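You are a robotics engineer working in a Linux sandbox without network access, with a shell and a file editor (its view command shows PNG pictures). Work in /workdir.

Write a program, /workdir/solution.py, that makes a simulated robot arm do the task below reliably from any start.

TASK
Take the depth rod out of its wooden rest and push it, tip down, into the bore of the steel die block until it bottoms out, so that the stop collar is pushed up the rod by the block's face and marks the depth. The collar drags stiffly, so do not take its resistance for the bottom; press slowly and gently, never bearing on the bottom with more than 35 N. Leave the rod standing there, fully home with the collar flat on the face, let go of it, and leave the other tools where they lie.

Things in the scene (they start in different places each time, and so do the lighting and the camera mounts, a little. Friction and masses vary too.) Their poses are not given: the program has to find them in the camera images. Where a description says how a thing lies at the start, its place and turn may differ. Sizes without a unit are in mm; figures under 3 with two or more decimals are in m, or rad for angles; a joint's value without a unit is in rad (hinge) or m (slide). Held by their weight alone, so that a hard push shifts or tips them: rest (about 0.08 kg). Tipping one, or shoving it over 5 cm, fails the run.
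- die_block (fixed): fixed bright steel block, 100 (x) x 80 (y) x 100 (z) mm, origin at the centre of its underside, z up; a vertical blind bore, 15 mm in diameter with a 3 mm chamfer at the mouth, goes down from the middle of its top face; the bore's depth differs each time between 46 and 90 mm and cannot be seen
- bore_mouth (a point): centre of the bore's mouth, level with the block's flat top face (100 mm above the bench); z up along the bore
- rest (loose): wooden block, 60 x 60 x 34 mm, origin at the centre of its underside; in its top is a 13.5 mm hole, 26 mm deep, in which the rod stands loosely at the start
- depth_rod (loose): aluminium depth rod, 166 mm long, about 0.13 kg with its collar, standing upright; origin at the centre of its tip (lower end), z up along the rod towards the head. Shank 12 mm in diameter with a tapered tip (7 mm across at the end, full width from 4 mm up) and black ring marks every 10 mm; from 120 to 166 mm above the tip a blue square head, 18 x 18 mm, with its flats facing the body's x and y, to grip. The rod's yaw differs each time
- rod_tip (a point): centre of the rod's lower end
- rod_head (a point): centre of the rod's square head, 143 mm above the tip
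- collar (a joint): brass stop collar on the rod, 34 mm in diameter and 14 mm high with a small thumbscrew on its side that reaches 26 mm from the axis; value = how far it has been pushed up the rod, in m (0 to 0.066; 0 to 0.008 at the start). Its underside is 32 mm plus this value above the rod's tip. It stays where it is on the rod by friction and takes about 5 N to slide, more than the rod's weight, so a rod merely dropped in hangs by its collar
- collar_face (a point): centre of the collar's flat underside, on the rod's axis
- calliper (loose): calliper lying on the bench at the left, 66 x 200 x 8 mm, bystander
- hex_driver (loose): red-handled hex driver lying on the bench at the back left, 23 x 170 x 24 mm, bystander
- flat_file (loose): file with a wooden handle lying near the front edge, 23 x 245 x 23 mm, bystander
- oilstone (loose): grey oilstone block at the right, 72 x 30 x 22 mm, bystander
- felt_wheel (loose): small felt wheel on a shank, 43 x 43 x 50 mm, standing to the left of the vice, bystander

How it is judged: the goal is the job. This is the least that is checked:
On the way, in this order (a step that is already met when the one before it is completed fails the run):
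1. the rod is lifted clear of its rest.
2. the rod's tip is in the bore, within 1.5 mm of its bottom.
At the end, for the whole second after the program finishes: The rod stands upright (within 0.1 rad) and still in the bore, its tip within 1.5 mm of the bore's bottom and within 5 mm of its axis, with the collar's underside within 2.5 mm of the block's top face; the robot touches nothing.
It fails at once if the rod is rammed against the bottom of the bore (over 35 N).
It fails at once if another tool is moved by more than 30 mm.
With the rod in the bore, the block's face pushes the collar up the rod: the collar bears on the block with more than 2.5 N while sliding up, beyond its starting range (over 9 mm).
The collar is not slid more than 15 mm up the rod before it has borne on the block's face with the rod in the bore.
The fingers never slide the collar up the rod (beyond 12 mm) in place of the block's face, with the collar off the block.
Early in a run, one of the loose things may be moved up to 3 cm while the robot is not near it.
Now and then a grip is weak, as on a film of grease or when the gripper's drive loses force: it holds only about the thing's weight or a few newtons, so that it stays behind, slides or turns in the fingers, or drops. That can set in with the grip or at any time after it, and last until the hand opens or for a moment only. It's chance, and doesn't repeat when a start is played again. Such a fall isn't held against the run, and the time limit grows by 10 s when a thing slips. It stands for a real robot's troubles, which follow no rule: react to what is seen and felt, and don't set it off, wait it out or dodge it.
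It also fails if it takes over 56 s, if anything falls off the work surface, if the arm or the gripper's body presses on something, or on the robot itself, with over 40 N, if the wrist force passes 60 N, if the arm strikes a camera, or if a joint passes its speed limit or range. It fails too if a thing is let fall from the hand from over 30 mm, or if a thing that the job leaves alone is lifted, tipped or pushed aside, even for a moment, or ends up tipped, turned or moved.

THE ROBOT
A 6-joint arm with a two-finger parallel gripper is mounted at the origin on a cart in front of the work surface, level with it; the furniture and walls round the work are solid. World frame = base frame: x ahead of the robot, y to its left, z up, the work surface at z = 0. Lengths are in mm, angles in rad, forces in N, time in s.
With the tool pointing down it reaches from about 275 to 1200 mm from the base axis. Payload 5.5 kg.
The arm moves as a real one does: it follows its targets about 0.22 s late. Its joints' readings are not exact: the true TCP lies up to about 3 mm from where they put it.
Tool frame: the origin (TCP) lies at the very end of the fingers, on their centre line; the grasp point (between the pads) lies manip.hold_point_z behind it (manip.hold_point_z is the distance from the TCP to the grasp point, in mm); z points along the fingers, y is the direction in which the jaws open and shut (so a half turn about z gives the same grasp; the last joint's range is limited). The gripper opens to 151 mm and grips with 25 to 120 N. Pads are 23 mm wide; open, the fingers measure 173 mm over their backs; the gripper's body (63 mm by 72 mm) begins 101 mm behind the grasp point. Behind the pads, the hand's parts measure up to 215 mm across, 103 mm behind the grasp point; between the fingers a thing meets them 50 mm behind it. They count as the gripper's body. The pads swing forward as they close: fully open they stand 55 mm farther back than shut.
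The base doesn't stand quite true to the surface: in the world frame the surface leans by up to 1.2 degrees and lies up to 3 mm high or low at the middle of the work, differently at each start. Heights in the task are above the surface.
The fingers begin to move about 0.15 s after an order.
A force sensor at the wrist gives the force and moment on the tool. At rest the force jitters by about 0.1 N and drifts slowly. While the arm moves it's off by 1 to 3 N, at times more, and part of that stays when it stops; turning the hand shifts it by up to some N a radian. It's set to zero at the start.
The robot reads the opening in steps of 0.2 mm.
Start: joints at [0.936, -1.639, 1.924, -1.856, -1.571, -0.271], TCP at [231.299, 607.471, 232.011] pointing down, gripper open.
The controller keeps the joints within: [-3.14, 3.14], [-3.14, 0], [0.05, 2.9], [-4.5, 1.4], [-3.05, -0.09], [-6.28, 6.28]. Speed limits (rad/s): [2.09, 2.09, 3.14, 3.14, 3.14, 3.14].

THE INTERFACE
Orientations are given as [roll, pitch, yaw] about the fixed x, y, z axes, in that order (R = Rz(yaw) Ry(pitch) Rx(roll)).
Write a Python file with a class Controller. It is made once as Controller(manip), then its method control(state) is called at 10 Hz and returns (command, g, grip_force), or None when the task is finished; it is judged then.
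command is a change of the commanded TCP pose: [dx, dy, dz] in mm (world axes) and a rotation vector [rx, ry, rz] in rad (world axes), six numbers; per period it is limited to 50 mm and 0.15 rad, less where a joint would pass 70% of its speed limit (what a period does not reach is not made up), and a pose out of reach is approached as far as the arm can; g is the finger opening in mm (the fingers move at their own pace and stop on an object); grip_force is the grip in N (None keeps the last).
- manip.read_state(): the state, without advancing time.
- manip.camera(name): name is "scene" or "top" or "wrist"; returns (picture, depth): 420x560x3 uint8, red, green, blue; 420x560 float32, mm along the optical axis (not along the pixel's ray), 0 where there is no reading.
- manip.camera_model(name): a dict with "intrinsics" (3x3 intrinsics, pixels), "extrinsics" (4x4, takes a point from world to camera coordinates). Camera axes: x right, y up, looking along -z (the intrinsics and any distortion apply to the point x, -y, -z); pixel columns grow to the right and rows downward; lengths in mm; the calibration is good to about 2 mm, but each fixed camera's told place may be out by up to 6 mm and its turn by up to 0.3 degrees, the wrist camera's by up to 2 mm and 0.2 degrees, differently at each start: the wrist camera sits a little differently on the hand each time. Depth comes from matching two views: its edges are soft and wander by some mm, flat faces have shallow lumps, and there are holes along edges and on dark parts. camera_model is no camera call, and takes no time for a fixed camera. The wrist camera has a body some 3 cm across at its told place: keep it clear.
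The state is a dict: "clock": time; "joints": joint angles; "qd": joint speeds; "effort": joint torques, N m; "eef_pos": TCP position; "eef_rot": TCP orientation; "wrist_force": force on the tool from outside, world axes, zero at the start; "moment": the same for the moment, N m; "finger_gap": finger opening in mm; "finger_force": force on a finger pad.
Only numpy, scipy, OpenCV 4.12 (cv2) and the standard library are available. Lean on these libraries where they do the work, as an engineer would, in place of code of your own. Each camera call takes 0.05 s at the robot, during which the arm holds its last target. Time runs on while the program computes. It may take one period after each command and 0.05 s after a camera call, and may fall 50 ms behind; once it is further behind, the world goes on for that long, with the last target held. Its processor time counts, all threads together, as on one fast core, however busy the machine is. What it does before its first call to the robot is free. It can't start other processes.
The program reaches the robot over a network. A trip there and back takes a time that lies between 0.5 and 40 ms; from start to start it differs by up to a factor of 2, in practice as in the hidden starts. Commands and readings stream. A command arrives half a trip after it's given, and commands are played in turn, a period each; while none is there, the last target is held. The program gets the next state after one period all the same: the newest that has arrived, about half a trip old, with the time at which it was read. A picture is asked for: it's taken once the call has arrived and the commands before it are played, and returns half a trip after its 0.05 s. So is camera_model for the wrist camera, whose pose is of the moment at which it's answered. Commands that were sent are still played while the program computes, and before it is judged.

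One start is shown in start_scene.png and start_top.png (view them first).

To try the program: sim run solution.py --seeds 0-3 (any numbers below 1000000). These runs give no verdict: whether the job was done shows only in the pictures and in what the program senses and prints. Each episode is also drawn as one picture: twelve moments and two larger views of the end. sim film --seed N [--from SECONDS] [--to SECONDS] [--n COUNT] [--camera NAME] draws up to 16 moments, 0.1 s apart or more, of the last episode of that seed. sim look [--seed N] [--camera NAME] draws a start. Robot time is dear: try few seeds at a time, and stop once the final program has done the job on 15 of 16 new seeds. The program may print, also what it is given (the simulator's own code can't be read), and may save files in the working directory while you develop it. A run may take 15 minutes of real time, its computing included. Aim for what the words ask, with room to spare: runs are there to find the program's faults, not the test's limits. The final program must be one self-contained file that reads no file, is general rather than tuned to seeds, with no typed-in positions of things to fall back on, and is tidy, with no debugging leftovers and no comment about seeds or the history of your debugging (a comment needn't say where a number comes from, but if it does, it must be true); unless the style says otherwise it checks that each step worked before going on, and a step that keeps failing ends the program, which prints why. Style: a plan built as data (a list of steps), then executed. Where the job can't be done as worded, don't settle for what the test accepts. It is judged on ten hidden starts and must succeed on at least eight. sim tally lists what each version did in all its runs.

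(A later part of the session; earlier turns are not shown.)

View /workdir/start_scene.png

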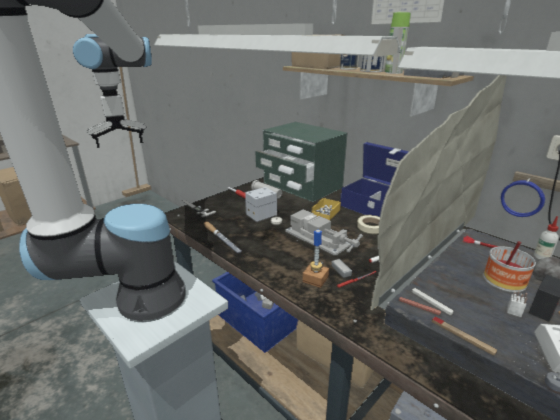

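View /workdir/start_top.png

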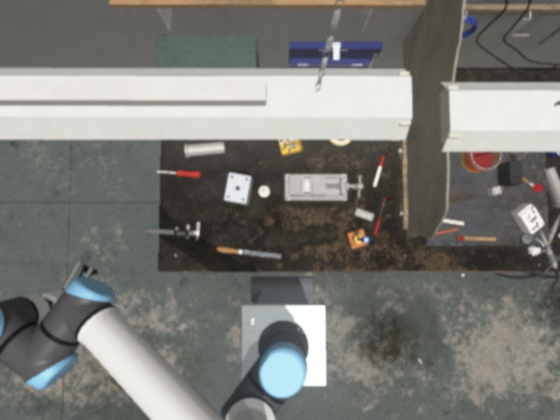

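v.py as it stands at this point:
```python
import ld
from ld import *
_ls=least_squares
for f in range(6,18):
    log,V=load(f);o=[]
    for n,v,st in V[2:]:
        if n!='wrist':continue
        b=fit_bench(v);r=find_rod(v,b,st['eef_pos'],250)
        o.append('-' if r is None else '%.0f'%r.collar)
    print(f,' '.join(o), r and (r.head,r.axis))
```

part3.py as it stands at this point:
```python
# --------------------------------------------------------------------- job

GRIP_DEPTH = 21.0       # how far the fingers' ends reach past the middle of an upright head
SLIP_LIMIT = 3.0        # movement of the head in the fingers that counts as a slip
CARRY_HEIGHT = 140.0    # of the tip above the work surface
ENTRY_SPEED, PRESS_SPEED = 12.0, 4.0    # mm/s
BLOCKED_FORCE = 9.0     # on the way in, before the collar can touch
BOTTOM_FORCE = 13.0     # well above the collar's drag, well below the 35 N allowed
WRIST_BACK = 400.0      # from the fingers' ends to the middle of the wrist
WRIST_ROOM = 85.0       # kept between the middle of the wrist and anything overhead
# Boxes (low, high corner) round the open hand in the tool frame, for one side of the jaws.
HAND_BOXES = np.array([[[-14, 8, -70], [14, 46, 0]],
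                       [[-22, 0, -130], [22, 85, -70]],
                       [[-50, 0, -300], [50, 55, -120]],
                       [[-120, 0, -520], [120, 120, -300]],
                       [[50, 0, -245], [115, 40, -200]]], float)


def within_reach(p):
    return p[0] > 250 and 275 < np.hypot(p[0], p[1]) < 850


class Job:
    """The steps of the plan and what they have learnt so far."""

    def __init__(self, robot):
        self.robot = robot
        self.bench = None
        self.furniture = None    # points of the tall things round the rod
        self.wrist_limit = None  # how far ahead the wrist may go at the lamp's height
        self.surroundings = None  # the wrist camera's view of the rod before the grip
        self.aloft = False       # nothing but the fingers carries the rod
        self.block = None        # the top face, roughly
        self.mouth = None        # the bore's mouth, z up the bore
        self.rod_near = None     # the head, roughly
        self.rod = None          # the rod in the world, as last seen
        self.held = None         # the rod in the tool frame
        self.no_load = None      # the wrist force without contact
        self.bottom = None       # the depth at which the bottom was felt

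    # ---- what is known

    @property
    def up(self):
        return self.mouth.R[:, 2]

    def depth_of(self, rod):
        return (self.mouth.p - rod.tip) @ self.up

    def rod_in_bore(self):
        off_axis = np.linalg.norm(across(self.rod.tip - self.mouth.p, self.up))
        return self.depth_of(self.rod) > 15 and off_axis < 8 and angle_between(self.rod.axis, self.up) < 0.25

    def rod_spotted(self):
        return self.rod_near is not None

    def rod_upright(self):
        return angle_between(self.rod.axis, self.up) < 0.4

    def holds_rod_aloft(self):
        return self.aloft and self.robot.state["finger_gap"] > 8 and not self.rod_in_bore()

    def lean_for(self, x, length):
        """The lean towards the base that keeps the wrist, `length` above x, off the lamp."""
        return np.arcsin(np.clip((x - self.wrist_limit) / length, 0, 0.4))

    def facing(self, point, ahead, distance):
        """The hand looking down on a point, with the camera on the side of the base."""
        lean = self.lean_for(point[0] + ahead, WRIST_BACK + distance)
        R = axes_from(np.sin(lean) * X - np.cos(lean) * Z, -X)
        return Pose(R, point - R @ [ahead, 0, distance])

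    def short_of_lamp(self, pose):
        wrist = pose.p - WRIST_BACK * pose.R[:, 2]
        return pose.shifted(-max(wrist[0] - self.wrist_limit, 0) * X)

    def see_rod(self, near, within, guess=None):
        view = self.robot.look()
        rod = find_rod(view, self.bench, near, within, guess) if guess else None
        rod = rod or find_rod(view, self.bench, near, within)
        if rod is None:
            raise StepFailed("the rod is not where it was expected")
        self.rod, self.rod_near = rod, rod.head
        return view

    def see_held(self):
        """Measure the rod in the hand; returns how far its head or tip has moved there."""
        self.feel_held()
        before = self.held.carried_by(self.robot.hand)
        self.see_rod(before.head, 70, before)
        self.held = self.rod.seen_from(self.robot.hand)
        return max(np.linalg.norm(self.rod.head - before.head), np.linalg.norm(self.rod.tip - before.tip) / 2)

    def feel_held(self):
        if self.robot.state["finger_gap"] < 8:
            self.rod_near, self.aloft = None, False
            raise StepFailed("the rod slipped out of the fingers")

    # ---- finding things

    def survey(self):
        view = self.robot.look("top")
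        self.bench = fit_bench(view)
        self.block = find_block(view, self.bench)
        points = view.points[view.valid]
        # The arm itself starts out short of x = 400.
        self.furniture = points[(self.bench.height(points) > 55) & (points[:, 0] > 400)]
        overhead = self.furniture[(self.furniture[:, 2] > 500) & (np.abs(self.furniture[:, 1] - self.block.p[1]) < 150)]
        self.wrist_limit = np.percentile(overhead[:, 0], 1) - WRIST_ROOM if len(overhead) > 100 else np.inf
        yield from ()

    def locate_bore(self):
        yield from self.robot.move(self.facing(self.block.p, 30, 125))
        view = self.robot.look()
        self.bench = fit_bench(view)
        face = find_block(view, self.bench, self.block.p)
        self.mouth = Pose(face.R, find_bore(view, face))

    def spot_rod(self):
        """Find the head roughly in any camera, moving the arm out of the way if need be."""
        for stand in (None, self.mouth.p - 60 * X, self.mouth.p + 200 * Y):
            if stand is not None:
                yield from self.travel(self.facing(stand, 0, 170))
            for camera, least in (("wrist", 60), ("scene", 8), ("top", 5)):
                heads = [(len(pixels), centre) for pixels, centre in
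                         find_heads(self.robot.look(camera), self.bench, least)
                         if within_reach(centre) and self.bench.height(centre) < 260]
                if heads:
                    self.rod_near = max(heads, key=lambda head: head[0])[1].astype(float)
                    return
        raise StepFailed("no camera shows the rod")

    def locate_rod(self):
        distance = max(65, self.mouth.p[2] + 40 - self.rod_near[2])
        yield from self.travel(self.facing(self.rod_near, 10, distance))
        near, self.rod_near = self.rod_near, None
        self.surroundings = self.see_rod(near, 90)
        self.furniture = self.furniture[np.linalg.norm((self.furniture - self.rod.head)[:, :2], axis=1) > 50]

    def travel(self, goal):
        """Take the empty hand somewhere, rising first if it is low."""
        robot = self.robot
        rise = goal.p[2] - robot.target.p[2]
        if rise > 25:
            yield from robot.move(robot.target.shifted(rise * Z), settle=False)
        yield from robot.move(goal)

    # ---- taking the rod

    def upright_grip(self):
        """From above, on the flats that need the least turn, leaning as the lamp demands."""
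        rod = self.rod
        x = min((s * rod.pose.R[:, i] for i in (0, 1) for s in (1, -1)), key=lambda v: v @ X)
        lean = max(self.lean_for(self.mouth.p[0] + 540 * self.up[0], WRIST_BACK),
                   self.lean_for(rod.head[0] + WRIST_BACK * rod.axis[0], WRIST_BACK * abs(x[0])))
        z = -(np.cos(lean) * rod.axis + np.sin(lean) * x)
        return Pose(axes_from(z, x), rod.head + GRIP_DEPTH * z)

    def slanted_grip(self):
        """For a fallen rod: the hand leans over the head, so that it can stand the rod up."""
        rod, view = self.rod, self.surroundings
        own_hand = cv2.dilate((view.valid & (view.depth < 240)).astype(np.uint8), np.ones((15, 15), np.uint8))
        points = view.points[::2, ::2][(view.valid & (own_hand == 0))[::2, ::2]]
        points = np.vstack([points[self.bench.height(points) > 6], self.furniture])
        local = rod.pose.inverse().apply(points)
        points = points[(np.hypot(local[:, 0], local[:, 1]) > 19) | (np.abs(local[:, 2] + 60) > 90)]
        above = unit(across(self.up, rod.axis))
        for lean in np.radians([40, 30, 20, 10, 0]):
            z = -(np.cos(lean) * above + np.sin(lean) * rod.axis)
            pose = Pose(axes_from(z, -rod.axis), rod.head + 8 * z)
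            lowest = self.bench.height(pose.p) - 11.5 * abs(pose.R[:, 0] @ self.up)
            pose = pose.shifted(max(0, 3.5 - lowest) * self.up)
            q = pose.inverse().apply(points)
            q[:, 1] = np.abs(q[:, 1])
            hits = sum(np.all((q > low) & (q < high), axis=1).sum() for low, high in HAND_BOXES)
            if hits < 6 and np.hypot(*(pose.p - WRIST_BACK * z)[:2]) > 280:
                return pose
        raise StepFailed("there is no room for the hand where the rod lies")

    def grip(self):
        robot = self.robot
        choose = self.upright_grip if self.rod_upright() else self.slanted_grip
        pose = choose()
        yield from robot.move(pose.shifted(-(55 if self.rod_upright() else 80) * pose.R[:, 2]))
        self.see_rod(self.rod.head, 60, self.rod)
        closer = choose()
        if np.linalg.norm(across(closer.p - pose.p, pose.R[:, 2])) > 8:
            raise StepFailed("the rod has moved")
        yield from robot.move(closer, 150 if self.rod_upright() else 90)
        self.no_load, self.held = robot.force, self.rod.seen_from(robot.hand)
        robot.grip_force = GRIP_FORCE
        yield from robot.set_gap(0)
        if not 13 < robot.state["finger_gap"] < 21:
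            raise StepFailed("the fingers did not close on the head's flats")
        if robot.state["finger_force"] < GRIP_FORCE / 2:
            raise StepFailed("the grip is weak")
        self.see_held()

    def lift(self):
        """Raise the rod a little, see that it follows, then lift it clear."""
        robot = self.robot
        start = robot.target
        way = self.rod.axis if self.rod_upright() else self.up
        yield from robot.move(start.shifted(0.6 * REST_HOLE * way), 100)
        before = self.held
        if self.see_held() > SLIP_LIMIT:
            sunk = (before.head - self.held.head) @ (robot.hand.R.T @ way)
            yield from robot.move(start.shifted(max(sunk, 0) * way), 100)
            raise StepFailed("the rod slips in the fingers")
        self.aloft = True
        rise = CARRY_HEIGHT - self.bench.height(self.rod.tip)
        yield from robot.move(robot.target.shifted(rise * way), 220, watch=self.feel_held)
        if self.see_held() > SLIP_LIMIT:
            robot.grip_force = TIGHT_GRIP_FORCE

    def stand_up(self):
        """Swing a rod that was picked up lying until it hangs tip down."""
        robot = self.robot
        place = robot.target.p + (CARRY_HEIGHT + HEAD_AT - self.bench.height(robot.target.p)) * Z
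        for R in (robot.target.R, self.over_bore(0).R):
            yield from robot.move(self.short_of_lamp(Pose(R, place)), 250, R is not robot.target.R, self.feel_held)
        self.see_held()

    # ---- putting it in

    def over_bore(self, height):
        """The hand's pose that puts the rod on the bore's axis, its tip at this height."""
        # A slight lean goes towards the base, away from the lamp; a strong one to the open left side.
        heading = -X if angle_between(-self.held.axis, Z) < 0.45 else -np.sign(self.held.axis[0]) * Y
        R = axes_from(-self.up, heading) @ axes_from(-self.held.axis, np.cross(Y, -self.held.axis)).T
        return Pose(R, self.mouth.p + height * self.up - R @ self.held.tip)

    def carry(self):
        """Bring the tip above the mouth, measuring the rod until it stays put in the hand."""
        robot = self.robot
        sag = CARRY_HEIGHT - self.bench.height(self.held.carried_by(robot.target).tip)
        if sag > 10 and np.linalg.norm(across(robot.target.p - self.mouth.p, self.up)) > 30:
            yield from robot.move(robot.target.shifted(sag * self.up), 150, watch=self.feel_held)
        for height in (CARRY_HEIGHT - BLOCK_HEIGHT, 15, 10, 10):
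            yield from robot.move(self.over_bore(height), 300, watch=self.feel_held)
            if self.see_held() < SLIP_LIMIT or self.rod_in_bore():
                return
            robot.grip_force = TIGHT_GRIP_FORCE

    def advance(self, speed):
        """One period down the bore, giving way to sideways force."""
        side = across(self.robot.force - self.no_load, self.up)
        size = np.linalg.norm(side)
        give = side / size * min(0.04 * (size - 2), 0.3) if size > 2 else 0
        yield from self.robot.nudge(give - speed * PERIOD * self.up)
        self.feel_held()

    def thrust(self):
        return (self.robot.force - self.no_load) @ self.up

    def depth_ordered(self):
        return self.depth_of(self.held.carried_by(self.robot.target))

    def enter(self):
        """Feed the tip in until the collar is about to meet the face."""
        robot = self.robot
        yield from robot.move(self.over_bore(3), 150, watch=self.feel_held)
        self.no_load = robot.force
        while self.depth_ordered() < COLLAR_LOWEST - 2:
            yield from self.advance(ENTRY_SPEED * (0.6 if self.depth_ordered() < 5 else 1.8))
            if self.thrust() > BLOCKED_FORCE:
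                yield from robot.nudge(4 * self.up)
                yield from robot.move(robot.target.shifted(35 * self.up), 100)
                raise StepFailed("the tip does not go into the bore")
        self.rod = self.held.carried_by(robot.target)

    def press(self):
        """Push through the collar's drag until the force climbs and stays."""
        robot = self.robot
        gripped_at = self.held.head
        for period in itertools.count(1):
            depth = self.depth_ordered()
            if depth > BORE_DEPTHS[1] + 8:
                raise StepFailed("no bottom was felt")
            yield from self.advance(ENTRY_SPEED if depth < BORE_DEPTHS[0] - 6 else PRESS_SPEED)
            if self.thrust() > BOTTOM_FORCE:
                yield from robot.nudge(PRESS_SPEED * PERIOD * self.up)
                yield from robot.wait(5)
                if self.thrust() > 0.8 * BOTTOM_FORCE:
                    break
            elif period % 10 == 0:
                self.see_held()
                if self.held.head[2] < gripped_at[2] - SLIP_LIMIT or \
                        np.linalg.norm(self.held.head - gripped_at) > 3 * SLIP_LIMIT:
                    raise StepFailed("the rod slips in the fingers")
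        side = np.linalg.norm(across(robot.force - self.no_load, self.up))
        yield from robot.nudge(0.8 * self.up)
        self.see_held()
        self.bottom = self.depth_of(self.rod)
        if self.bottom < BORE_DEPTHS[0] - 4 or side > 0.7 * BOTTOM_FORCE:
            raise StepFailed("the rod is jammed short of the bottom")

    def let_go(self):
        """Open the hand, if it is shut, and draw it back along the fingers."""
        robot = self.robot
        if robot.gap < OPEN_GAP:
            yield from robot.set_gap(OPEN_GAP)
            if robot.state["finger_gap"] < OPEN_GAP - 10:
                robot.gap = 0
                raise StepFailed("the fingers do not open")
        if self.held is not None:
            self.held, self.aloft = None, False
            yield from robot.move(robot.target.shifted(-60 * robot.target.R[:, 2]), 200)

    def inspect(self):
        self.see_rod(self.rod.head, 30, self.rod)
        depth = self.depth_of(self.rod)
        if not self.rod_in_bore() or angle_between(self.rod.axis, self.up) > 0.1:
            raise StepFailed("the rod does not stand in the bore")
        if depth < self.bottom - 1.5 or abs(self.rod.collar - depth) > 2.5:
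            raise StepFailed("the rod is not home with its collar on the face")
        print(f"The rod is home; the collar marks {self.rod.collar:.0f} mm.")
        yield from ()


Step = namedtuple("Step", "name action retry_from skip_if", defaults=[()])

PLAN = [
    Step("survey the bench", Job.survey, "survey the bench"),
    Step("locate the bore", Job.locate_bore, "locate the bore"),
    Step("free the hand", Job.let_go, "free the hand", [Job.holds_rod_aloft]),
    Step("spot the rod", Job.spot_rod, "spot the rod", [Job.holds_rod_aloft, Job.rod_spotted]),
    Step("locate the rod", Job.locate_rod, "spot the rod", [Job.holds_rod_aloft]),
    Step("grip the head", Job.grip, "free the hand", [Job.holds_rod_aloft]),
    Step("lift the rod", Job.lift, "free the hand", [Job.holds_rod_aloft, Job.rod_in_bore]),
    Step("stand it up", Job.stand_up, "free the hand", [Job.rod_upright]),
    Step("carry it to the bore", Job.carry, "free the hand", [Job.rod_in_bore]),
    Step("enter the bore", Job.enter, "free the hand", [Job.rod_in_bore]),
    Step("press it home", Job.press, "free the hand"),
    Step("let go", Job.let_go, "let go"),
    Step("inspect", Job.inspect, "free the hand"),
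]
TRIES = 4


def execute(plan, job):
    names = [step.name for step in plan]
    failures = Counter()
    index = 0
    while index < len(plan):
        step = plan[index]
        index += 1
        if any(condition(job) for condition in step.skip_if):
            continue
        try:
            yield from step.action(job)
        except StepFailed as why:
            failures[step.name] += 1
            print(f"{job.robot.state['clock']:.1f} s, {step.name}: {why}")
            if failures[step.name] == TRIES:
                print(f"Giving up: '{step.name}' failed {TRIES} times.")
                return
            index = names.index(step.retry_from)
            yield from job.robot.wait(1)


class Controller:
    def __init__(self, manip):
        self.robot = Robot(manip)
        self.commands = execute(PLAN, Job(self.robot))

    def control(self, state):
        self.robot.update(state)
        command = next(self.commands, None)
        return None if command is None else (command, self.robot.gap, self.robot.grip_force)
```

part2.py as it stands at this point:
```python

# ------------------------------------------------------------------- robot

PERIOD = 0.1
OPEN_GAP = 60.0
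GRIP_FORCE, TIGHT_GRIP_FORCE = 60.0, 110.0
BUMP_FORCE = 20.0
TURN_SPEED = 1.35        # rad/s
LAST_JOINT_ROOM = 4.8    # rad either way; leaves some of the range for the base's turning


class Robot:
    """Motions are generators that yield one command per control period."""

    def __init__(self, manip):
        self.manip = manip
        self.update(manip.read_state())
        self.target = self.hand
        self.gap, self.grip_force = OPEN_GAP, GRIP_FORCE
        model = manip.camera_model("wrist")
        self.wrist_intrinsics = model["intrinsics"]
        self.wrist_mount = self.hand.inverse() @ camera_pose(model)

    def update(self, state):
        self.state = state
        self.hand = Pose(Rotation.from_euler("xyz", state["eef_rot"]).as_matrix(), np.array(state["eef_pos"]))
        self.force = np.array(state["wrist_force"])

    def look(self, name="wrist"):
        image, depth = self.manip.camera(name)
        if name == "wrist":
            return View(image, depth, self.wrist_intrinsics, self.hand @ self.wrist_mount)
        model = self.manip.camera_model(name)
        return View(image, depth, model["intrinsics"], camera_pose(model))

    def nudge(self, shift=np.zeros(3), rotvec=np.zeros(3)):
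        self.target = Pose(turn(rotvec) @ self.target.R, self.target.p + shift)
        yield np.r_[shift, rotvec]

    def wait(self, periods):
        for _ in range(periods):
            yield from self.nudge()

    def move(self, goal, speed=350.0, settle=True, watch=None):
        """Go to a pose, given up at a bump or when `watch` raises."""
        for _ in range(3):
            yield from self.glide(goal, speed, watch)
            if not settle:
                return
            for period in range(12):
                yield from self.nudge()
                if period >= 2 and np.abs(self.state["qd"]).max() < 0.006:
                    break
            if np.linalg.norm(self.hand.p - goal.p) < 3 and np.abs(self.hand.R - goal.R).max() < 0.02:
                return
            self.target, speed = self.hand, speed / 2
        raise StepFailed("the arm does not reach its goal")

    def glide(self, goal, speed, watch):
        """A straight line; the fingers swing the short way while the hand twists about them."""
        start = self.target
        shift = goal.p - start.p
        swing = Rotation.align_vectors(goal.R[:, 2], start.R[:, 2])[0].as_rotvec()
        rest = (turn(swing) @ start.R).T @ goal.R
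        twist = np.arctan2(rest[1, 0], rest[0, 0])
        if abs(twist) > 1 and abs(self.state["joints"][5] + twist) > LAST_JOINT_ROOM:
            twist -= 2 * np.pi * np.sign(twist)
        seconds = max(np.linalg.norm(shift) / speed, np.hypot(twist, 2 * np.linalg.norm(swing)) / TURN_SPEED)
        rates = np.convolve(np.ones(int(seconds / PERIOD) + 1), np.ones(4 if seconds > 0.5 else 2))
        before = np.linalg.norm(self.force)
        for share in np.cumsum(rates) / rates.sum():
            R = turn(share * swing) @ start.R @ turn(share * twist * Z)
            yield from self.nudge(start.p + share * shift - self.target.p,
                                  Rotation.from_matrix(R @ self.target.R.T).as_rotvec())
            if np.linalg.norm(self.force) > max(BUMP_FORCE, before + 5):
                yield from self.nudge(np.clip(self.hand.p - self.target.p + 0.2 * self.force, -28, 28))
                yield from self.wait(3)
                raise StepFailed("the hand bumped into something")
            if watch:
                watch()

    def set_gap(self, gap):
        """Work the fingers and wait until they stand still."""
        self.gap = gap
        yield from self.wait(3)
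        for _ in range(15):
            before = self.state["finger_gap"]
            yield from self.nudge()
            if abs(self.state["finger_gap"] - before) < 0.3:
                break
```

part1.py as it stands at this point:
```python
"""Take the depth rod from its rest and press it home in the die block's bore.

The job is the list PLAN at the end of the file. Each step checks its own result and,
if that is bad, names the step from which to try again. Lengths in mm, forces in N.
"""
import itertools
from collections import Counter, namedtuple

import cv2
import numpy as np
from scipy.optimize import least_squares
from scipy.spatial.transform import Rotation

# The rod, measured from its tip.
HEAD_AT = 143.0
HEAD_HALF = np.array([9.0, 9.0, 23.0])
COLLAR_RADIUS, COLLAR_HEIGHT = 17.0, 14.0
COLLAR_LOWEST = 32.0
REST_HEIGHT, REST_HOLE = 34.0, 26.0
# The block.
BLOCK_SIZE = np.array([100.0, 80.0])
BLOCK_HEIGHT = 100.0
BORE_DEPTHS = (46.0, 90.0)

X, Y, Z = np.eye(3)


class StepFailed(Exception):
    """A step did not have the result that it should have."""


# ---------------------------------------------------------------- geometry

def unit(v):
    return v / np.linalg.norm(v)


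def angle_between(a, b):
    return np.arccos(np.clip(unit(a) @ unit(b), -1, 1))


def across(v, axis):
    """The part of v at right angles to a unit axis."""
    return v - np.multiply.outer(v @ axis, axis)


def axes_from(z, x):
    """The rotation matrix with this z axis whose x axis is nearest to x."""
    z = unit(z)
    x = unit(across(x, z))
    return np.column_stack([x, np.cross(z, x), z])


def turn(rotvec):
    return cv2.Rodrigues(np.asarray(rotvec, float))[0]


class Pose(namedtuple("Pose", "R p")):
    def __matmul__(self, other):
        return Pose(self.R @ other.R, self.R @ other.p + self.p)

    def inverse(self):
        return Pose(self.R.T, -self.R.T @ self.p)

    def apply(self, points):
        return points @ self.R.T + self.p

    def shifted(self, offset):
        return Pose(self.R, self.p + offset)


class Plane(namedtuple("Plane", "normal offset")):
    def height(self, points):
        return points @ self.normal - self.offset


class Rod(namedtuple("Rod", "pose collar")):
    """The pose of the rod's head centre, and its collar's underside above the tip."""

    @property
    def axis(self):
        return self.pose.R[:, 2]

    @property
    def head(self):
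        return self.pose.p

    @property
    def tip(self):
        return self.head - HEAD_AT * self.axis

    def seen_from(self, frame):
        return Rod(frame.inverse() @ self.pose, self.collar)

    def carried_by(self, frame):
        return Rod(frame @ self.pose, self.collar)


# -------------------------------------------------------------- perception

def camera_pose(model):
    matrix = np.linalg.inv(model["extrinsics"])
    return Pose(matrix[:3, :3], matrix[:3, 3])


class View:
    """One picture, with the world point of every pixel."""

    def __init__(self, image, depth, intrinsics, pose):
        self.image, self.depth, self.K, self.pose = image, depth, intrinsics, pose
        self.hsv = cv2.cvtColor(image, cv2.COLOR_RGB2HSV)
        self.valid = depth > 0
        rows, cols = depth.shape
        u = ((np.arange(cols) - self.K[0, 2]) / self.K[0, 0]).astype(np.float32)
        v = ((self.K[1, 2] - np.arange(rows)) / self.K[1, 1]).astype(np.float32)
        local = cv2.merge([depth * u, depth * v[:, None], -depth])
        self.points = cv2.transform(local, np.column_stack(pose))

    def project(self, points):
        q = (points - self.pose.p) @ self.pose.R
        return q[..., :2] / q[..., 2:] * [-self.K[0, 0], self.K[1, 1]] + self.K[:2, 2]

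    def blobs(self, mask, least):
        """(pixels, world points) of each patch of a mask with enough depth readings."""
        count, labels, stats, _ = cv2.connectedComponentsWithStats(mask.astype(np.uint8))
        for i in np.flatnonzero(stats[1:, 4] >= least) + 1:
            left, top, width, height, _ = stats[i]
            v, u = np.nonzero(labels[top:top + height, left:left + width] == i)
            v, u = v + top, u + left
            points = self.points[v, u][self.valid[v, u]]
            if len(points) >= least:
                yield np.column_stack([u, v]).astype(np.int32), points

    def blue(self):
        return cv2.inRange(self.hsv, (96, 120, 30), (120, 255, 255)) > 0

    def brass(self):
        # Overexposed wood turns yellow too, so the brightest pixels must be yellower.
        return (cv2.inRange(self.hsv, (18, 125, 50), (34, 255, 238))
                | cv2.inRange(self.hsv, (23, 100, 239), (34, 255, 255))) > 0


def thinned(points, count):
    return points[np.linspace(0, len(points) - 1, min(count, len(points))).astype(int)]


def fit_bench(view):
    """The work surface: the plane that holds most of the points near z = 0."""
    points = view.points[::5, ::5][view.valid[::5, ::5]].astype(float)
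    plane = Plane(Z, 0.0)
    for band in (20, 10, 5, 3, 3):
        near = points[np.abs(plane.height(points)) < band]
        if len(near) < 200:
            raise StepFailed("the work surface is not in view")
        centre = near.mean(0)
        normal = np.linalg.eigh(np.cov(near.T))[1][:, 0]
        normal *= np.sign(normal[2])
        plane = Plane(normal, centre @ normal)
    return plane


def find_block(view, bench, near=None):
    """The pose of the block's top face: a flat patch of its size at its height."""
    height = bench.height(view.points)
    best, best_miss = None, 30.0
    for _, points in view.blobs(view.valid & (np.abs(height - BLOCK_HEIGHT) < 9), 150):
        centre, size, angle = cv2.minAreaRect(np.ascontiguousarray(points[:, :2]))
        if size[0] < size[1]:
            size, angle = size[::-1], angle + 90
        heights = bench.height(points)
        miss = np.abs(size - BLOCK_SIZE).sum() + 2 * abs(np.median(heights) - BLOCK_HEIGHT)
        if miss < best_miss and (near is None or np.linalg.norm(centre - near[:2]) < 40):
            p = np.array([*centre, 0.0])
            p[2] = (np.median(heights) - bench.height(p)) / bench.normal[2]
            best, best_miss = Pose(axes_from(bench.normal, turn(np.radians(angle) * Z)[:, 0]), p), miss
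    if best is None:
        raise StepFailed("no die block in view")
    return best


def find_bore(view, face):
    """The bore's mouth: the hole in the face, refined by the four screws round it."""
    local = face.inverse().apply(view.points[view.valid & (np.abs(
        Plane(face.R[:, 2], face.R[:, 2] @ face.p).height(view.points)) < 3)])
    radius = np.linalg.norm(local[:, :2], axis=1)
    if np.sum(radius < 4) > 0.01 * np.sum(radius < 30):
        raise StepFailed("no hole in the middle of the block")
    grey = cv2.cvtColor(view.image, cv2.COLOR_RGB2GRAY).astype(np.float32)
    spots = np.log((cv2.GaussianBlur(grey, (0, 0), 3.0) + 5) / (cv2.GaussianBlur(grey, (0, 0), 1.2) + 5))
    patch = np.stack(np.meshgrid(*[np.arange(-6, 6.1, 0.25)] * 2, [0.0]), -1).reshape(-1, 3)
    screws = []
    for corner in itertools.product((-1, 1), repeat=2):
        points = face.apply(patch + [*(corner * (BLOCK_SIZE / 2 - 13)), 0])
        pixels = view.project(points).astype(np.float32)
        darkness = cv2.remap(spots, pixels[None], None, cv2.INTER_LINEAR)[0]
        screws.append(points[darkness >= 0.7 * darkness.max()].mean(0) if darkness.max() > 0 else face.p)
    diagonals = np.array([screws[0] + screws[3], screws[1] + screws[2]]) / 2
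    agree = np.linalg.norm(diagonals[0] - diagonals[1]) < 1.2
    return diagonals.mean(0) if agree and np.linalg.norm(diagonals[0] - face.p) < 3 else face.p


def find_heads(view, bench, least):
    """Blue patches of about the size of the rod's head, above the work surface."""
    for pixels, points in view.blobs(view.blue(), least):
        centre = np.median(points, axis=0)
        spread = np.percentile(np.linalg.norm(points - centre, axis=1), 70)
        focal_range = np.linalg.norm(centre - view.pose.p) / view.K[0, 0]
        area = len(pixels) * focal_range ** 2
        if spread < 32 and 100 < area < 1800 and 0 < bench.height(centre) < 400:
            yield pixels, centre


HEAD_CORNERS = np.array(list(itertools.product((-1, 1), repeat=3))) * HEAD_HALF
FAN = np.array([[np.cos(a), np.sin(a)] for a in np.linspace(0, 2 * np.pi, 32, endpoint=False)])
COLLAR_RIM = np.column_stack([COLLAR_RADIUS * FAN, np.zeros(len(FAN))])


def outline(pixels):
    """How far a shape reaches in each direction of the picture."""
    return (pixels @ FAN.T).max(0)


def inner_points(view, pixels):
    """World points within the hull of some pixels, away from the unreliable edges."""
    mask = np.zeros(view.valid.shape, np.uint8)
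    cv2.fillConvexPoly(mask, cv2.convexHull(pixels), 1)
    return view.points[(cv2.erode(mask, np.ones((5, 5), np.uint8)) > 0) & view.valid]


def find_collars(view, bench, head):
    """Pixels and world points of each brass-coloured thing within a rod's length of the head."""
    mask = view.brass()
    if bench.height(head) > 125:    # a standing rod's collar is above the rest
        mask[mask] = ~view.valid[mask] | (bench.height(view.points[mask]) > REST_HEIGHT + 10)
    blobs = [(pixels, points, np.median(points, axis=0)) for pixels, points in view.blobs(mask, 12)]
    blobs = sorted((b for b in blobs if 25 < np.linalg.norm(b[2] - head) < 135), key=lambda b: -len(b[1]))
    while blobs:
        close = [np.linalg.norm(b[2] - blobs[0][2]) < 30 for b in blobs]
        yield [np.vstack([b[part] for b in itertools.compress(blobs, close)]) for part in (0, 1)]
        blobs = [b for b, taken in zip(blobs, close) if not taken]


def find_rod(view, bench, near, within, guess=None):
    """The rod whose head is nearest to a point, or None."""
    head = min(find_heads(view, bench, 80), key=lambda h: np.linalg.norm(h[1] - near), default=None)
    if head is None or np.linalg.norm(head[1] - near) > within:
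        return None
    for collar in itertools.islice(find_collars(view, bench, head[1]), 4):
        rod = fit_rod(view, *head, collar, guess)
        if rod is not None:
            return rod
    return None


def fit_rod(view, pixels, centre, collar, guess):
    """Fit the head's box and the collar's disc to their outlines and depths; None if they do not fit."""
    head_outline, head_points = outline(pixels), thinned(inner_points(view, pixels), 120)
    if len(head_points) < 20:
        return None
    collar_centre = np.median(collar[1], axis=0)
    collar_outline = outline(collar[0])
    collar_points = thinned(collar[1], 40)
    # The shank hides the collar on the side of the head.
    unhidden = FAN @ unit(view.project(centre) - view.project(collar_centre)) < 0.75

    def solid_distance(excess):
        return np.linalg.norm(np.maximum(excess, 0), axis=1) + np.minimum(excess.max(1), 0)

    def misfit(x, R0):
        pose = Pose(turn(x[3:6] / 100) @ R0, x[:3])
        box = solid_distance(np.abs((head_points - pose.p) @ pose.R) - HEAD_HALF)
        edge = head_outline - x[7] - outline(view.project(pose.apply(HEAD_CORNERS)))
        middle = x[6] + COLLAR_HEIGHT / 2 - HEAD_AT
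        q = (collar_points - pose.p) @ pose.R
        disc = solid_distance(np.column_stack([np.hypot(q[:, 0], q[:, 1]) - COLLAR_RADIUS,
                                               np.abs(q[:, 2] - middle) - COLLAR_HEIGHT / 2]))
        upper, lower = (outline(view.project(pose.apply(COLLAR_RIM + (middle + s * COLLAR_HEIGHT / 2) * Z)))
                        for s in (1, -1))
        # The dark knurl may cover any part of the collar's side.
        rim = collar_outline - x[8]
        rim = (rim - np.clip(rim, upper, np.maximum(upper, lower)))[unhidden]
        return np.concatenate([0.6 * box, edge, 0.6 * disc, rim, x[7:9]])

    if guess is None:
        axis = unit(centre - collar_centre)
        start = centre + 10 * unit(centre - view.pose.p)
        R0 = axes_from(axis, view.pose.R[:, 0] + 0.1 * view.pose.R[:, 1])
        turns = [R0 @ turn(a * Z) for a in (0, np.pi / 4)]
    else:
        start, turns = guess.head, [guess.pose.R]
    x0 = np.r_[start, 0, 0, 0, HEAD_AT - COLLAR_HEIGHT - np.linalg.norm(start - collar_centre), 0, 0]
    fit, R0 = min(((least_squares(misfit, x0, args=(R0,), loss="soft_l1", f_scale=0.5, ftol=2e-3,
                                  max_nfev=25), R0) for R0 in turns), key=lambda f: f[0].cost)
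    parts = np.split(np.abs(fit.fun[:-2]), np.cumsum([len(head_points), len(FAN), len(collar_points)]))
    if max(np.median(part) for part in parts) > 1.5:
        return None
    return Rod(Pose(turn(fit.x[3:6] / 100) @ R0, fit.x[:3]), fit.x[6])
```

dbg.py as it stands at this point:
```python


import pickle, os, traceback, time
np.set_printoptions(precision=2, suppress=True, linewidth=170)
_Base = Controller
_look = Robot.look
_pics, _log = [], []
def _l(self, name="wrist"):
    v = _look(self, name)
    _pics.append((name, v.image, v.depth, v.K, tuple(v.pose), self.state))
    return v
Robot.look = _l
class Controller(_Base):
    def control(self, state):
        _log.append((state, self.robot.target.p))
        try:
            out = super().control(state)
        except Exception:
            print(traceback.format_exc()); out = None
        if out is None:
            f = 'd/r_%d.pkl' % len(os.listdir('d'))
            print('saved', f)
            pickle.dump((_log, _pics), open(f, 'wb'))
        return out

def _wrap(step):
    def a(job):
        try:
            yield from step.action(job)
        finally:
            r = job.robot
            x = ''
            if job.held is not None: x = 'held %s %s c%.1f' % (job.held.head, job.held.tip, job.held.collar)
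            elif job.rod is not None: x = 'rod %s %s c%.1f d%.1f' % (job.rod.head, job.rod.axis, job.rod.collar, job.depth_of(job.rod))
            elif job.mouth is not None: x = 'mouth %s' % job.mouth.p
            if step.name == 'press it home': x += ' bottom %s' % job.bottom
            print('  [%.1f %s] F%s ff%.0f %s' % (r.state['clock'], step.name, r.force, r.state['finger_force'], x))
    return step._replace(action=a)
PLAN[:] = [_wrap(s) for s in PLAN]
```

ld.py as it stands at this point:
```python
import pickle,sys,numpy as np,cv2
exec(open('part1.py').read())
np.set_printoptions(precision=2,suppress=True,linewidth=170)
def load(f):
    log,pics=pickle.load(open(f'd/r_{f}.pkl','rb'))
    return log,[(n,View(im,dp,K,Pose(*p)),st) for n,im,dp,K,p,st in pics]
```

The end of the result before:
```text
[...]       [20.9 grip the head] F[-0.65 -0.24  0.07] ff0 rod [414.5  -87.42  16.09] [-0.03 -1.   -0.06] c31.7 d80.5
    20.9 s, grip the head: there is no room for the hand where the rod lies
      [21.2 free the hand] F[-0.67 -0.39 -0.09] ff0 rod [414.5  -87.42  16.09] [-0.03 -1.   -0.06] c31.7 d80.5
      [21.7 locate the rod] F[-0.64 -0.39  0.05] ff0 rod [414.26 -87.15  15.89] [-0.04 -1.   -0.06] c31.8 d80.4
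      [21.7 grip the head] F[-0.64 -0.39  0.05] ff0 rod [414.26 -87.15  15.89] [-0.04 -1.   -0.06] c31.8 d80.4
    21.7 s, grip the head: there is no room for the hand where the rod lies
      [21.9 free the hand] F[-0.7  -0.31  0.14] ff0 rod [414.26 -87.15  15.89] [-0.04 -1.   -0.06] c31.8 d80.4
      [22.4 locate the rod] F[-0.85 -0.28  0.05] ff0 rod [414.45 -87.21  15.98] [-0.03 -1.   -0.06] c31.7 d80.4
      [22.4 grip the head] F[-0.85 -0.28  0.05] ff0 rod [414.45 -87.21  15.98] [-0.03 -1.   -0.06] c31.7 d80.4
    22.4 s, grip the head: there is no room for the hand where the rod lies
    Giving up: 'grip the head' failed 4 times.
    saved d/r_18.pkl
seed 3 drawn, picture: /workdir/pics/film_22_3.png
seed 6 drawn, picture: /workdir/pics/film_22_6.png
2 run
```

```bash
cd /workdir; cat > v.py <<'E'
from ld import *
log,V=load(18)
im=np.zeros((800,1800,3),np.uint8)
for k,i in enumerate((-1,6)):
    n,v,st=V[i];print(st['finger_gap'])
    H=Pose(Rotation.from_euler('xyz',st['eef_rot']).as_matrix(),st['eef_pos'])
    ok=cv2.erode((v.valid&(v.depth<250)).astype(np.uint8),np.ones((3,3)))>0
    q=H.inverse().apply(v.points[ok]);q=q[(q[:,2]<10)&(abs(q[:,1])<110)]
    im[(q[:,2]*3+700).astype(int),(q[:,1]*3+350+700*k).astype(int)]=255
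    for z in range(0,-150,-15):
        s=q[(q[:,2]<z)&(q[:,2]>z-15)]
        if len(s):print(z,np.percentile(s[:,1],[1,99]),np.percentile(s[:,0],[99]))
cv2.imwrite('a.png',np.hstack([load(f)[1][-2][1].image[...,::-1] for f in (18,19)]))
E
python3 v.py
```

View /workdir/a.png

```text
59.903999999999996
0 [-34.98  39.06] [12.63]
-15 [-37.21  40.22] [13.]
-30 [-38.15  39.72] [12.9]
-45 [-51.41  47.29] [14.73]
-60 [-57.36  61.4 ] [21.39]
-75 [-57.73  60.12] [21.82]
-90 [-51.78  54.98] [21.85]
-105 [-46.36  49.27] [22.04]
-120 [-40.48  43.17] [22.09]
-135 [-34.17  36.73] [22.21]
15.935999999999998
0 [-15.75  17.46] [13.38]
-15 [-15.08  18.08] [13.17]
-30 [-18.11  22.07] [13.08]
-45 [-27.15  26.4 ] [14.52]
-60 [-36.97  38.76] [21.6]
-75 [-36.93  37.83] [21.85]
-90 [-35.68  37.01] [22.]
-105 [-34.07  35.57] [22.18]
-120 [-32.96  34.21] [22.09]
-135 [-30.95  32.9 ] [22.2]
```

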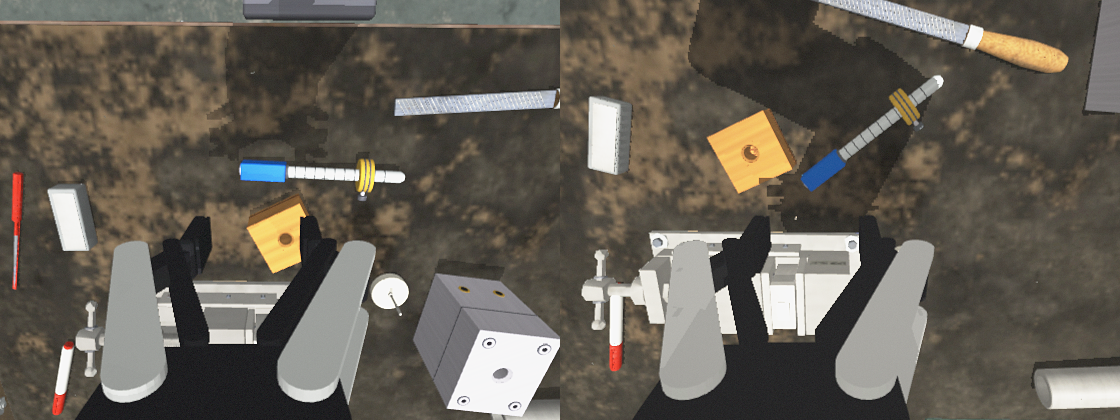

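```bash
cd /workdir; python3 - <<'E'
s=open('part3.py').read()
a=s.index("# Boxes (low");b=s.index("def within_reach")
s=s[:a]+'''# Boxes (low corner, high corner) round one half of the hand at NARROW_GAP, in the tool frame.
HAND_BOXES = np.array([[[-14, 8, -48], [14, 29, 0]],           # pad
                       [[-24, 0, -120], [24, 52, -48]],        # links
                       [[-45, 0, -300], [45, 50, -120]],       # body
                       [[50, 0, -245], [115, 40, -200]],       # camera
                       [[-120, 0, -520], [120, 120, -300]]])   # wrist


'''+s[b:]
s=s.replace('''        pose = choose()
''','''        pose = choose()
        robot.gap = self.opening = OPEN_GAP if self.rod_upright() else NARROW_GAP
''')
s=s.replace('''        if robot.gap < OPEN_GAP:
            yield from robot.set_gap(OPEN_GAP)
            if robot.state["finger_gap"] < OPEN_GAP - 10:''','''        if robot.gap == 0:
            yield from robot.set_gap(self.opening)
            if robot.state["finger_gap"] < self.opening - 5:''')
s=s.replace("        self.aloft = False ","        self.opening = OPEN_GAP\n        self.aloft = False ")
open('part3.py','w').write(s)
s=open('part2.py').read()
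s=s.replace("OPEN_GAP = 60.0","OPEN_GAP, NARROW_GAP = 60.0, 36.0")
open('part2.py','w').write(s)
E
cat > v.py <<'E'
from ld import *
exec(open('part2.py').read());exec(open('part3.py').read())
for f in (14,17,18,19):
    log,V=load(f);j=Job(None)
    class R: 
        look=staticmethod(lambda n:V[0][1])
    j.robot=R;list(j.survey());b=j.bench=fit_bench(V[1][1]);j.mouth=j.block
    r0=[r for r in (find_rod(v,b,st['eef_pos'],200) for n,v,st in V[2:6] if n=='wrist') if r][0]
    j.furniture=j.furniture[np.linalg.norm((j.furniture-r0.head)[:,:2],axis=1)>50]
    for i in (-1,-2,-3):
        v=j.surroundings=V[i][1];j.rod=find_rod(v,b,V[i][2]['eef_pos'],200)
        try:p=j.slanted_grip();print(f,j.wrist_limit,np.degrees(angle_between(p.R[:,2],-Z)),p.p,b.height(p.p))
        except StepFailed as e:print(f,e)
E
python3 v.py
```

```text
14 538.0398 0.6569048375097697 [511.47  19.76   2.69] 5.371773558868685
14 538.0398 0.6877513842072941 [511.45  19.76   2.5 ] 5.18691138400274
14 538.0398 1.0076863037447585 [511.44  19.82   2.53] 5.21456553309195
17 559.1989 23.63949092567569 [409.09 -85.18  13.14] 8.10876061504558
17 559.1989 23.657309011861326 [409.26 -85.22  13.14] 8.111742485065884
17 559.1989 23.613876049627056 [409.07 -85.14  13.14] 8.10418960027661
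18 559.1989 23.636657759434687 [414.52 -84.    13.06] 8.11055880570161
18 559.1989 23.672007181609366 [414.34 -83.94  13.07] 8.117477543967498
18 559.1989 23.55941170600997 [414.56 -84.22  13.04] 8.0962062853171
19 538.0398 3.3666888301329574 [478.86 -47.55   0.63] 4.261980465742038
19 538.0398 3.07980357798798 [478.85 -47.47   0.57] 4.2026462117912535
19 538.0398 3.125802058134802 [478.87 -47.45   0.58] 4.212002899019866
```

```bash
cd /workdir; python3 - <<'E'
s=open('part1.py').read()
s=s.replace('''    def blue(self):''','''    def solid(self):
        """Pixels with a depth that is not a smear between a near thing and a far one."""
        step = cv2.morphologyEx(self.depth, cv2.MORPH_GRADIENT, np.ones((3, 3), np.uint8))
        return self.valid & (step < 0.04 * self.depth)

    def blue(self):''')
open('part1.py','w').write(s)
s=open('part3.py').read()
s=s.replace("        points = view.points[view.valid]\n        # The arm","        points = view.points[view.solid()]\n        # The arm")
open('part3.py','w').write(s)
E
python3 v.py
```

```text
14 538.70575 20.639913937795455 [508.73  20.06   4.99] 7.715852156699614
14 538.70575 20.671278311810553 [508.71  20.07   5.  ] 7.721661078346354
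14 538.70575 20.996701856415925 [508.7   20.13   5.06] 7.782355005038909
17 559.60803 23.63949092567569 [409.09 -85.18  13.14] 8.10876061504558
17 559.60803 23.657309011861326 [409.26 -85.22  13.14] 8.111742485065884
17 559.60803 23.613876049627056 [409.07 -85.14  13.14] 8.10418960027661
18 559.60803 23.636657759434687 [414.52 -84.    13.06] 8.11055880570161
18 559.60803 23.672007181609366 [414.34 -83.94  13.07] 8.117477543967498
18 559.60803 23.55941170600997 [414.56 -84.22  13.04] 8.0962062853171
19 538.70575 13.30854166287484 [477.97 -46.47   2.6 ] 6.242941850329451
19 538.70575 3.07980357798798 [478.85 -47.47   0.57] 4.2026462117912535
19 538.70575 3.125802058134802 [478.87 -47.45   0.58] 4.212002899019866
```

```bash
cd /workdir; python3 - <<'E'
s=open('part3.py').read()
s=s.replace("x = min((s * rod.pose.R[:, i] for i in (0, 1) for s in (1, -1)), key=lambda v: v @ X)","x = max((s * rod.pose.R[:, i] for i in (0, 1) for s in (1, -1)), key=self.robot.target.R[:, 0].dot)")
a=s.index("        choose = self.upright_grip");b=s.index("        self.no_load, self.held =")
s=s[:a]+'''        upright, first = self.rod_upright(), self.rod
        pose = self.upright_grip() if upright else self.slanted_grip()
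        robot.gap = self.opening = OPEN_GAP if upright else NARROW_GAP
        yield from robot.move(pose.shifted(-(55 if upright else 80) * pose.R[:, 2]))
        self.see_rod(first.head, 60, first)
        if np.linalg.norm(self.rod.head - first.head) > 8 or angle_between(self.rod.axis, first.axis) > 0.15:
            raise StepFailed("the rod has moved")
        if upright:
            yield from robot.move(self.upright_grip(), 150)
        else:
            yield from robot.move(pose.shifted(across(self.rod.head - first.head, self.up)), 80)
'''+s[b:]
open('part3.py','w').write(s)
E
cat part1.py part2.py part3.py dbg.py drop.py > dev2.py; sim run dev2.py --seeds 3,6
```

```text
seed 3: ran (23.96 s, 0.06 s of it while the program computed)
  peaks (forces smoothed over 0.04 s; joint_speed as a share of its limit): {'wrist_N': 4.69, 'joint_speed': 0.6}
  printed:
      [0.0 survey the bench] F[-0.01  0.08 -0.13] ff0 
      [2.7 locate the bore] F[-0.25 -0.04 -0.3 ] ff0 mouth [361.2  250.68  96.49]
      [2.7 free the hand] F[-0.25 -0.04 -0.3 ] ff0 mouth [361.2  250.68  96.49]
      [2.7 spot the rod] F[-0.25 -0.04 -0.3 ] ff0 mouth [361.2  250.68  96.49]
      [4.9 locate the rod] F[-0.31  0.15 -0.2 ] ff0 rod [ 456.04 -117.71  147.87] [-0.02 -0.01  1.  ] c33.5 d90.8
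      [8.3 grip the head] F[-0.46  0.4   4.06] ff60 held [  0.07  -0.33 -20.65] [  0.91   0.28 122.35] c33.3
      [10.7 lift the rod] F[-0.11 -0.16 -1.87] ff60 held [  0.09  -0.38 -20.53] [ -0.22   0.09 122.47] c33.6
    16.9 s, carry it to the bore: the rod slipped out of the fingers
      [18.8 free the hand] F[-0.14  0.07 -0.36] ff0 rod [ 453.33 -120.03  278.61] [-0.02 -0.01  1.  ] c33.6 d-40.0
      [18.8 spot the rod] F[-0.14  0.07 -0.36] ff0 rod [ 453.33 -120.03  278.61] [-0.02 -0.01  1.  ] c33.6 d-40.0
      [20.5 locate the rod] F[-0.16  0.01 -0.2 ] ff0 rod [472.04 -56.66   9.55] [ 0.61 -0.79 -0.02] c33.4 d82.5
      [20.5 grip the head] F[-0.16  0.01 -0.2 ] ff0 rod [472.04 -56.66   9.55] [ 0.61 -0.79 -0.02] c33.4 d82.5
    20.5 s, grip the head: there is no room for the hand where the rod lies
      [20.7 free the hand] F[-0.22 -0.14 -0.22] ff0 rod [472.04 -56.66   9.55] [ 0.61 -0.79 -0.02] c33.4 d82.5
      [21.2 locate the rod] F[-0.09 -0.07 -0.23] ff0 rod [471.84 -56.7    9.74] [ 0.61 -0.79 -0.02] c33.5 d82.4
      [21.2 grip the head] F[-0.09 -0.07 -0.23] ff0 rod [471.84 -56.7    9.74] [ 0.61 -0.79 -0.02] c33.5 d82.4
    21.2 s, grip the head: there is no room for the hand where the rod lies
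      [21.4 free the hand] F[-0.31 -0.21 -0.09] ff0 rod [471.84 -56.7    9.74] [ 0.61 -0.79 -0.02] c33.5 d82.4
      [21.9 locate the rod] F[-0.2  -0.08 -0.08] ff0 rod [471.84 -56.89   9.65] [ 0.61 -0.79 -0.03] c33.2 d82.2
      [21.9 grip the head] F[-0.2  -0.08 -0.08] ff0 rod [471.84 -56.89   9.65] [ 0.61 -0.79 -0.03] c33.2 d82.2
    21.9 s, grip the head: there is no room for the hand where the rod lies
      [22.0 free the hand] F[-0.11 -0.09 -0.09] ff0 rod [471.84 -56.89   9.65] [ 0.61 -0.79 -0.03] c33.2 d82.2
      [22.5 locate the rod] F[-0.27 -0.02  0.03] ff0 rod [472.   -56.72   9.59] [ 0.61 -0.79 -0.03] c33.3 d82.2
      [22.5 grip the head] F[-0.27 -0.02  0.03] ff0 rod [472.   -56.72   9.59] [ 0.61 -0.79 -0.03] c33.3 d82.2
    22.5 s, grip the head: there is no room for the hand where the rod lies
    Giving up: 'grip the head' failed 4 times.
    saved d/r_20.pkl
seed 6: ran (57.38 s)
  peaks (forces smoothed over 0.04 s; joint_speed as a share of its limit): {'wrist_N': 18.44, 'joint_speed': 0.53}
  printed:
      [0.0 survey the bench] F[ 0.   -0.01  0.08] ff0 
      [2.9 locate the bore] F[-0.66 -0.42  0.02] ff0 mouth [595.82 150.25 103.1 ]
      [2.9 free the hand] F[-0.66 -0.42  0.02] ff0 mouth [595.82 150.25 103.1 ]
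      [2.9 spot the rod] F[-0.66 -0.42  0.02] ff0 mouth [595.82 150.25 103.1 ]
      [4.6 locate the rod] F[-0.6  -0.46  0.05] ff0 rod [484.15 -64.17 155.85] [ 0.01 -0.01  1.  ] c32.1 d90.7
      [8.0 grip the head] F[-0.74 -0.54  4.04] ff60 held [  0.57   0.48 -20.19] [ 15.07   1.38 122.07] c32.6
      [10.5 lift the rod] F[-0.63 -0.58 -1.32] ff60 held [  0.52   0.47 -20.19] [ 16.3    0.96 121.94] c32.3
    16.4 s, carry it to the bore: the rod slipped out of the fingers
      [18.3 free the hand] F[-0.64 -0.46 -0.06] ff0 rod [483.95 -67.01 286.81] [ 0.01 -0.01  1.  ] c32.3 d-40.3
      [18.3 spot the rod] F[-0.64 -0.46 -0.06] ff0 rod [483.95 -67.01 286.81] [ 0.01 -0.01  1.  ] c32.3 d-40.3
      [20.2 locate the rod] F[-0.6  -0.15  0.19] ff0 rod [412.02 -89.01  16.25] [-0.03 -1.   -0.06] c31.8 d80.1
      [25.0 grip the head] F[-1.16  0.83 14.69] ff61 held [-1.29  0.21 -3.29] [133.07   0.02  45.67] c32.3
      [27.3 lift the rod] F[-0.08 -0.07 -0.93] ff61 held [-1.19  0.02 -3.22] [132.91   0.36  46.44] c32.6
      [31.9 stand it up] F[-0.58 -0.44 -1.59] ff65 held [-2.75  0.41  0.12] [130.3    0.29  52.54] c32.5
      [34.0 carry it to the bore] F[-0.17 -0.32 -1.29] ff65 held [-2.76  0.34  0.1 ] [130.08   0.44  53.02] c32.1
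      [37.3 enter the bore] F[-0.18 -0.47 -1.57] ff65 held [-2.76  0.34  0.1 ] [130.08   0.44  53.02] c32.1
      [45.3 press it home] F[-1.75  0.3  16.88] ff66 held [-2.8   0.17  0.15] [129.8   -0.51  53.68] c60.6 bottom 63.968870972179836
      [46.9 let go] F[-0.1  -0.54 -0.42] ff0 rod [597.63 149.74 182.1 ] [ 0.02 -0.    1.  ] c60.6 d64.0
      [46.9 inspect] F[-0.1  -0.54 -0.42] ff0 rod [595.99 151.2  183.03] [ 0.01 -0.    1.  ] c59.9 d63.1
    46.9 s, inspect: the rod is not home with its collar on the face
      [47.1 free the hand] F[-0.3  -0.53 -0.41] ff0 rod [595.99 151.2  183.03] [ 0.01 -0.    1.  ] c59.9 d63.1
      [50.5 locate the rod] F[-0.51 -0.04 -0.07] ff0 rod [597.18 148.92 186.29] [ 0.03 -0.02  1.  ] c60.1 d59.8
      [53.1 grip the head] F[-0.71 -0.24  3.44] ff60 held [ -0.88   0.29 -20.06] [ 15.93  -0.01 121.94] c60.4
      [54.4 press it home] F[-2.41 -0.12 16.45] ff62 held [ -0.84   0.42 -20.21] [ 16.91   0.26 121.69] c60.4 bottom 60.54262815586312
      [56.0 let go] F[-0.73  0.01  0.05] ff0 rod [599.01 148.94 185.49] [ 0.03 -0.01  1.  ] c60.4 d60.5
    The rod is home; the collar marks 60 mm.
      [56.0 inspect] F[-0.73  0.01  0.05] ff0 rod [598.86 150.25 186.15] [ 0.01 -0.    1.  ] c60.2 d59.9
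    saved d/r_21.pkl
seed 3 drawn, picture: /workdir/pics/film_24_3.png
seed 6 drawn, picture: /workdir/pics/film_24_6.png
2 run
```

```bash
cd /workdir; python3 - <<'E'
s=open('part3.py').read()
s=s.replace('''        for lean in np.radians([40, 30, 20, 10, 0]):''','''        for lean, along in itertools.product(np.radians([30, 20, 10, 0]), (0, 12)):''')
s=s.replace("rod.head + 8 * z)","rod.head - along * rod.axis + 8 * z)")
a=s.index("        while self.depth_ordered() < COLLAR_LOWEST");b=s.index("    def press(")
s=s[:a]+'''        while self.depth_ordered() < 9:
            yield from self.advance(MOUTH_SPEED)
            if self.thrust() > BLOCKED_FORCE:
                yield from robot.halt()
                yield from robot.move(robot.target.shifted(25 * self.up), 100)
                raise StepFailed("the tip does not go into the bore")
        while self.depth_ordered() < COLLAR_LOWEST - 2:
            yield from self.advance(FREE_SPEED)
            if self.thrust() > TOUCH_FORCE:     # early: the rod may have slid down in the fingers
                yield from robot.halt()
                break
        self.see_held()
        if np.linalg.norm(across(self.rod.tip - self.mouth.p, self.up)) > 8 or self.depth_of(self.rod) < 2:
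            raise StepFailed("the tip is not in the bore")

'''+s[b:]
s=s.replace("ENTRY_SPEED, PRESS_SPEED = 12.0, 4.0    # mm/s","MOUTH_SPEED, FREE_SPEED, COLLAR_SPEED, PRESS_SPEED = 8.0, 20.0, 10.0, 4.0    # mm/s\nTOUCH_FORCE = 3.0")
s=s.replace("ENTRY_SPEED if depth","COLLAR_SPEED if depth")
s=s.replace('''        self.bottom = self.depth_of(self.rod)
        if self.bottom < BORE_DEPTHS[0] - 4 or side''','''        if self.depth_of(self.rod) < BORE_DEPTHS[0] - 4 or side''')
s=s.replace("        self.bottom = None       # the depth at which the bottom was felt\n","")
a=s.index("    def inspect(");b=s.index("        print(f\"The rod is home")
s=s[:a]+'''    def inspect(self):
        """The collar was pushed up at the bottom, so the rod is home if it still lies on the face."""
        view = self.see_rod(self.rod.head, 30, self.rod)
        if not self.rod_in_bore() or angle_between(self.rod.axis, self.up) > 0.1:
            raise StepFailed("the rod does not stand in the bore")
        q = self.mouth.inverse().apply(view.points[view.solid()])
        face = q[(np.abs(np.hypot(q[:, 0], q[:, 1]) - 31) < 6) & (np.abs(q[:, 2]) < 8), 2]
        if len(face) < 30 or abs(self.rod.collar - self.depth_of(self.rod) - np.median(face)) > 2:
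            raise StepFailed("the collar does not lie on the face")
'''+s[b:]
open('part3.py','w').write(s)
s=open('part2.py').read()
s=s.replace('''                yield from self.nudge(np.clip(self.hand.p - self.target.p + 0.2 * self.force, -28, 28))
                yield from self.wait(3)
''','''                yield from self.halt()
''')
s=s.replace('''    def move(''','''    def halt(self):
        """Take back the part of the way that the arm has not yet gone."""
        yield from self.nudge(np.clip(self.hand.p - self.target.p, -28, 28))
        yield from self.wait(3)

    def move(''')
open('part2.py','w').write(s)
s=open('dbg.py').read()
s=s.replace("            if step.name == 'press it home': x += ' bottom %s' % job.bottom\n","")
s=s.replace("            print('  [%.1f","            if step.name not in ('survey the bench','spot the rod','free the hand','let go'): print('  [%.1f")
open('dbg.py','w').write(s)
s=open('part1.py').read()
s=s.replace('''    local = face.inverse().apply(view.points[view.valid & (np.abs(
        Plane(face.R[:, 2], face.R[:, 2] @ face.p).height(view.points)) < 3)])
    radius = np.linalg.norm(local[:, :2], axis=1)
''','''    local = face.inverse().apply(view.points[view.valid])
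    radius = np.linalg.norm(local[np.abs(local[:, 2]) < 3, :2], axis=1)
''').replace("(BLOCK_SIZE / 2 - 13)","(BLOCK_SIZE / 2 - SCREW_INSET)").replace("BLOCK_HEIGHT = 100.0\n","BLOCK_HEIGHT = 100.0\nSCREW_INSET = 13.0\n")
open('part1.py','w').write(s)
E
cat > v.py <<'E'
import pickle,numpy as np
s=open('part1.py').read().replace("    agree =","    print(face.inverse().apply(np.array(screws))[:,:2].ravel())\n    agree =")
exec(open('ld.py').read().replace("exec(open('part1.py').read())","exec(s)"))
for f in (6,7,8,9,10,11,12,13,14):
    log,V=load(f);v=V[1][1] if V[1][0]=='wrist' else V[2][1];b=fit_bench(v);face=find_block(v,b);print('   ',f,find_bore(v,face)-face.p)
E
python3 v.py
```

```text
[-37.89 -27.   -37.67  26.91  36.07 -27.33  36.16  26.53]
    6 [ 0.85 -0.13 -0.  ]
[-36.15 -27.87 -36.15  25.4   38.28 -27.44  35.1   24.6 ]
    7 [0. 0. 0.]
[-37.51 -27.25 -37.41  26.71  36.47 -27.38  36.45  26.5 ]
    8 [0.6  0.12 0.  ]
[-38.34 -27.04 -38.49  27.13  35.9  -27.17  35.73  27.23]
    9 [ 1.26 -0.33 -0.01]
[-36.4  -25.59 -35.92  28.74  37.84 -26.47  38.68  27.87]
    10 [-1.42 -0.62  0.02]
[-35.98 -26.81 -36.01  27.3   38.24 -26.48  37.94  27.52]
    11 [-1.09 -0.23  0.02]
[-38.01 -26.3  -38.34  27.84  36.28 -25.98  36.02  28.32]
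    12 [-1.24  0.66  0.02]
[-36.74 -25.91 -36.3   28.02  37.73 -27.12  38.48  27.12]
    13 [-0.9  -0.3  -0.01]
[-38.46 -27.55 -38.5   26.5   35.85 -27.46  35.77  26.76]
    14 [-1.3  -0.53 -0.02]
```

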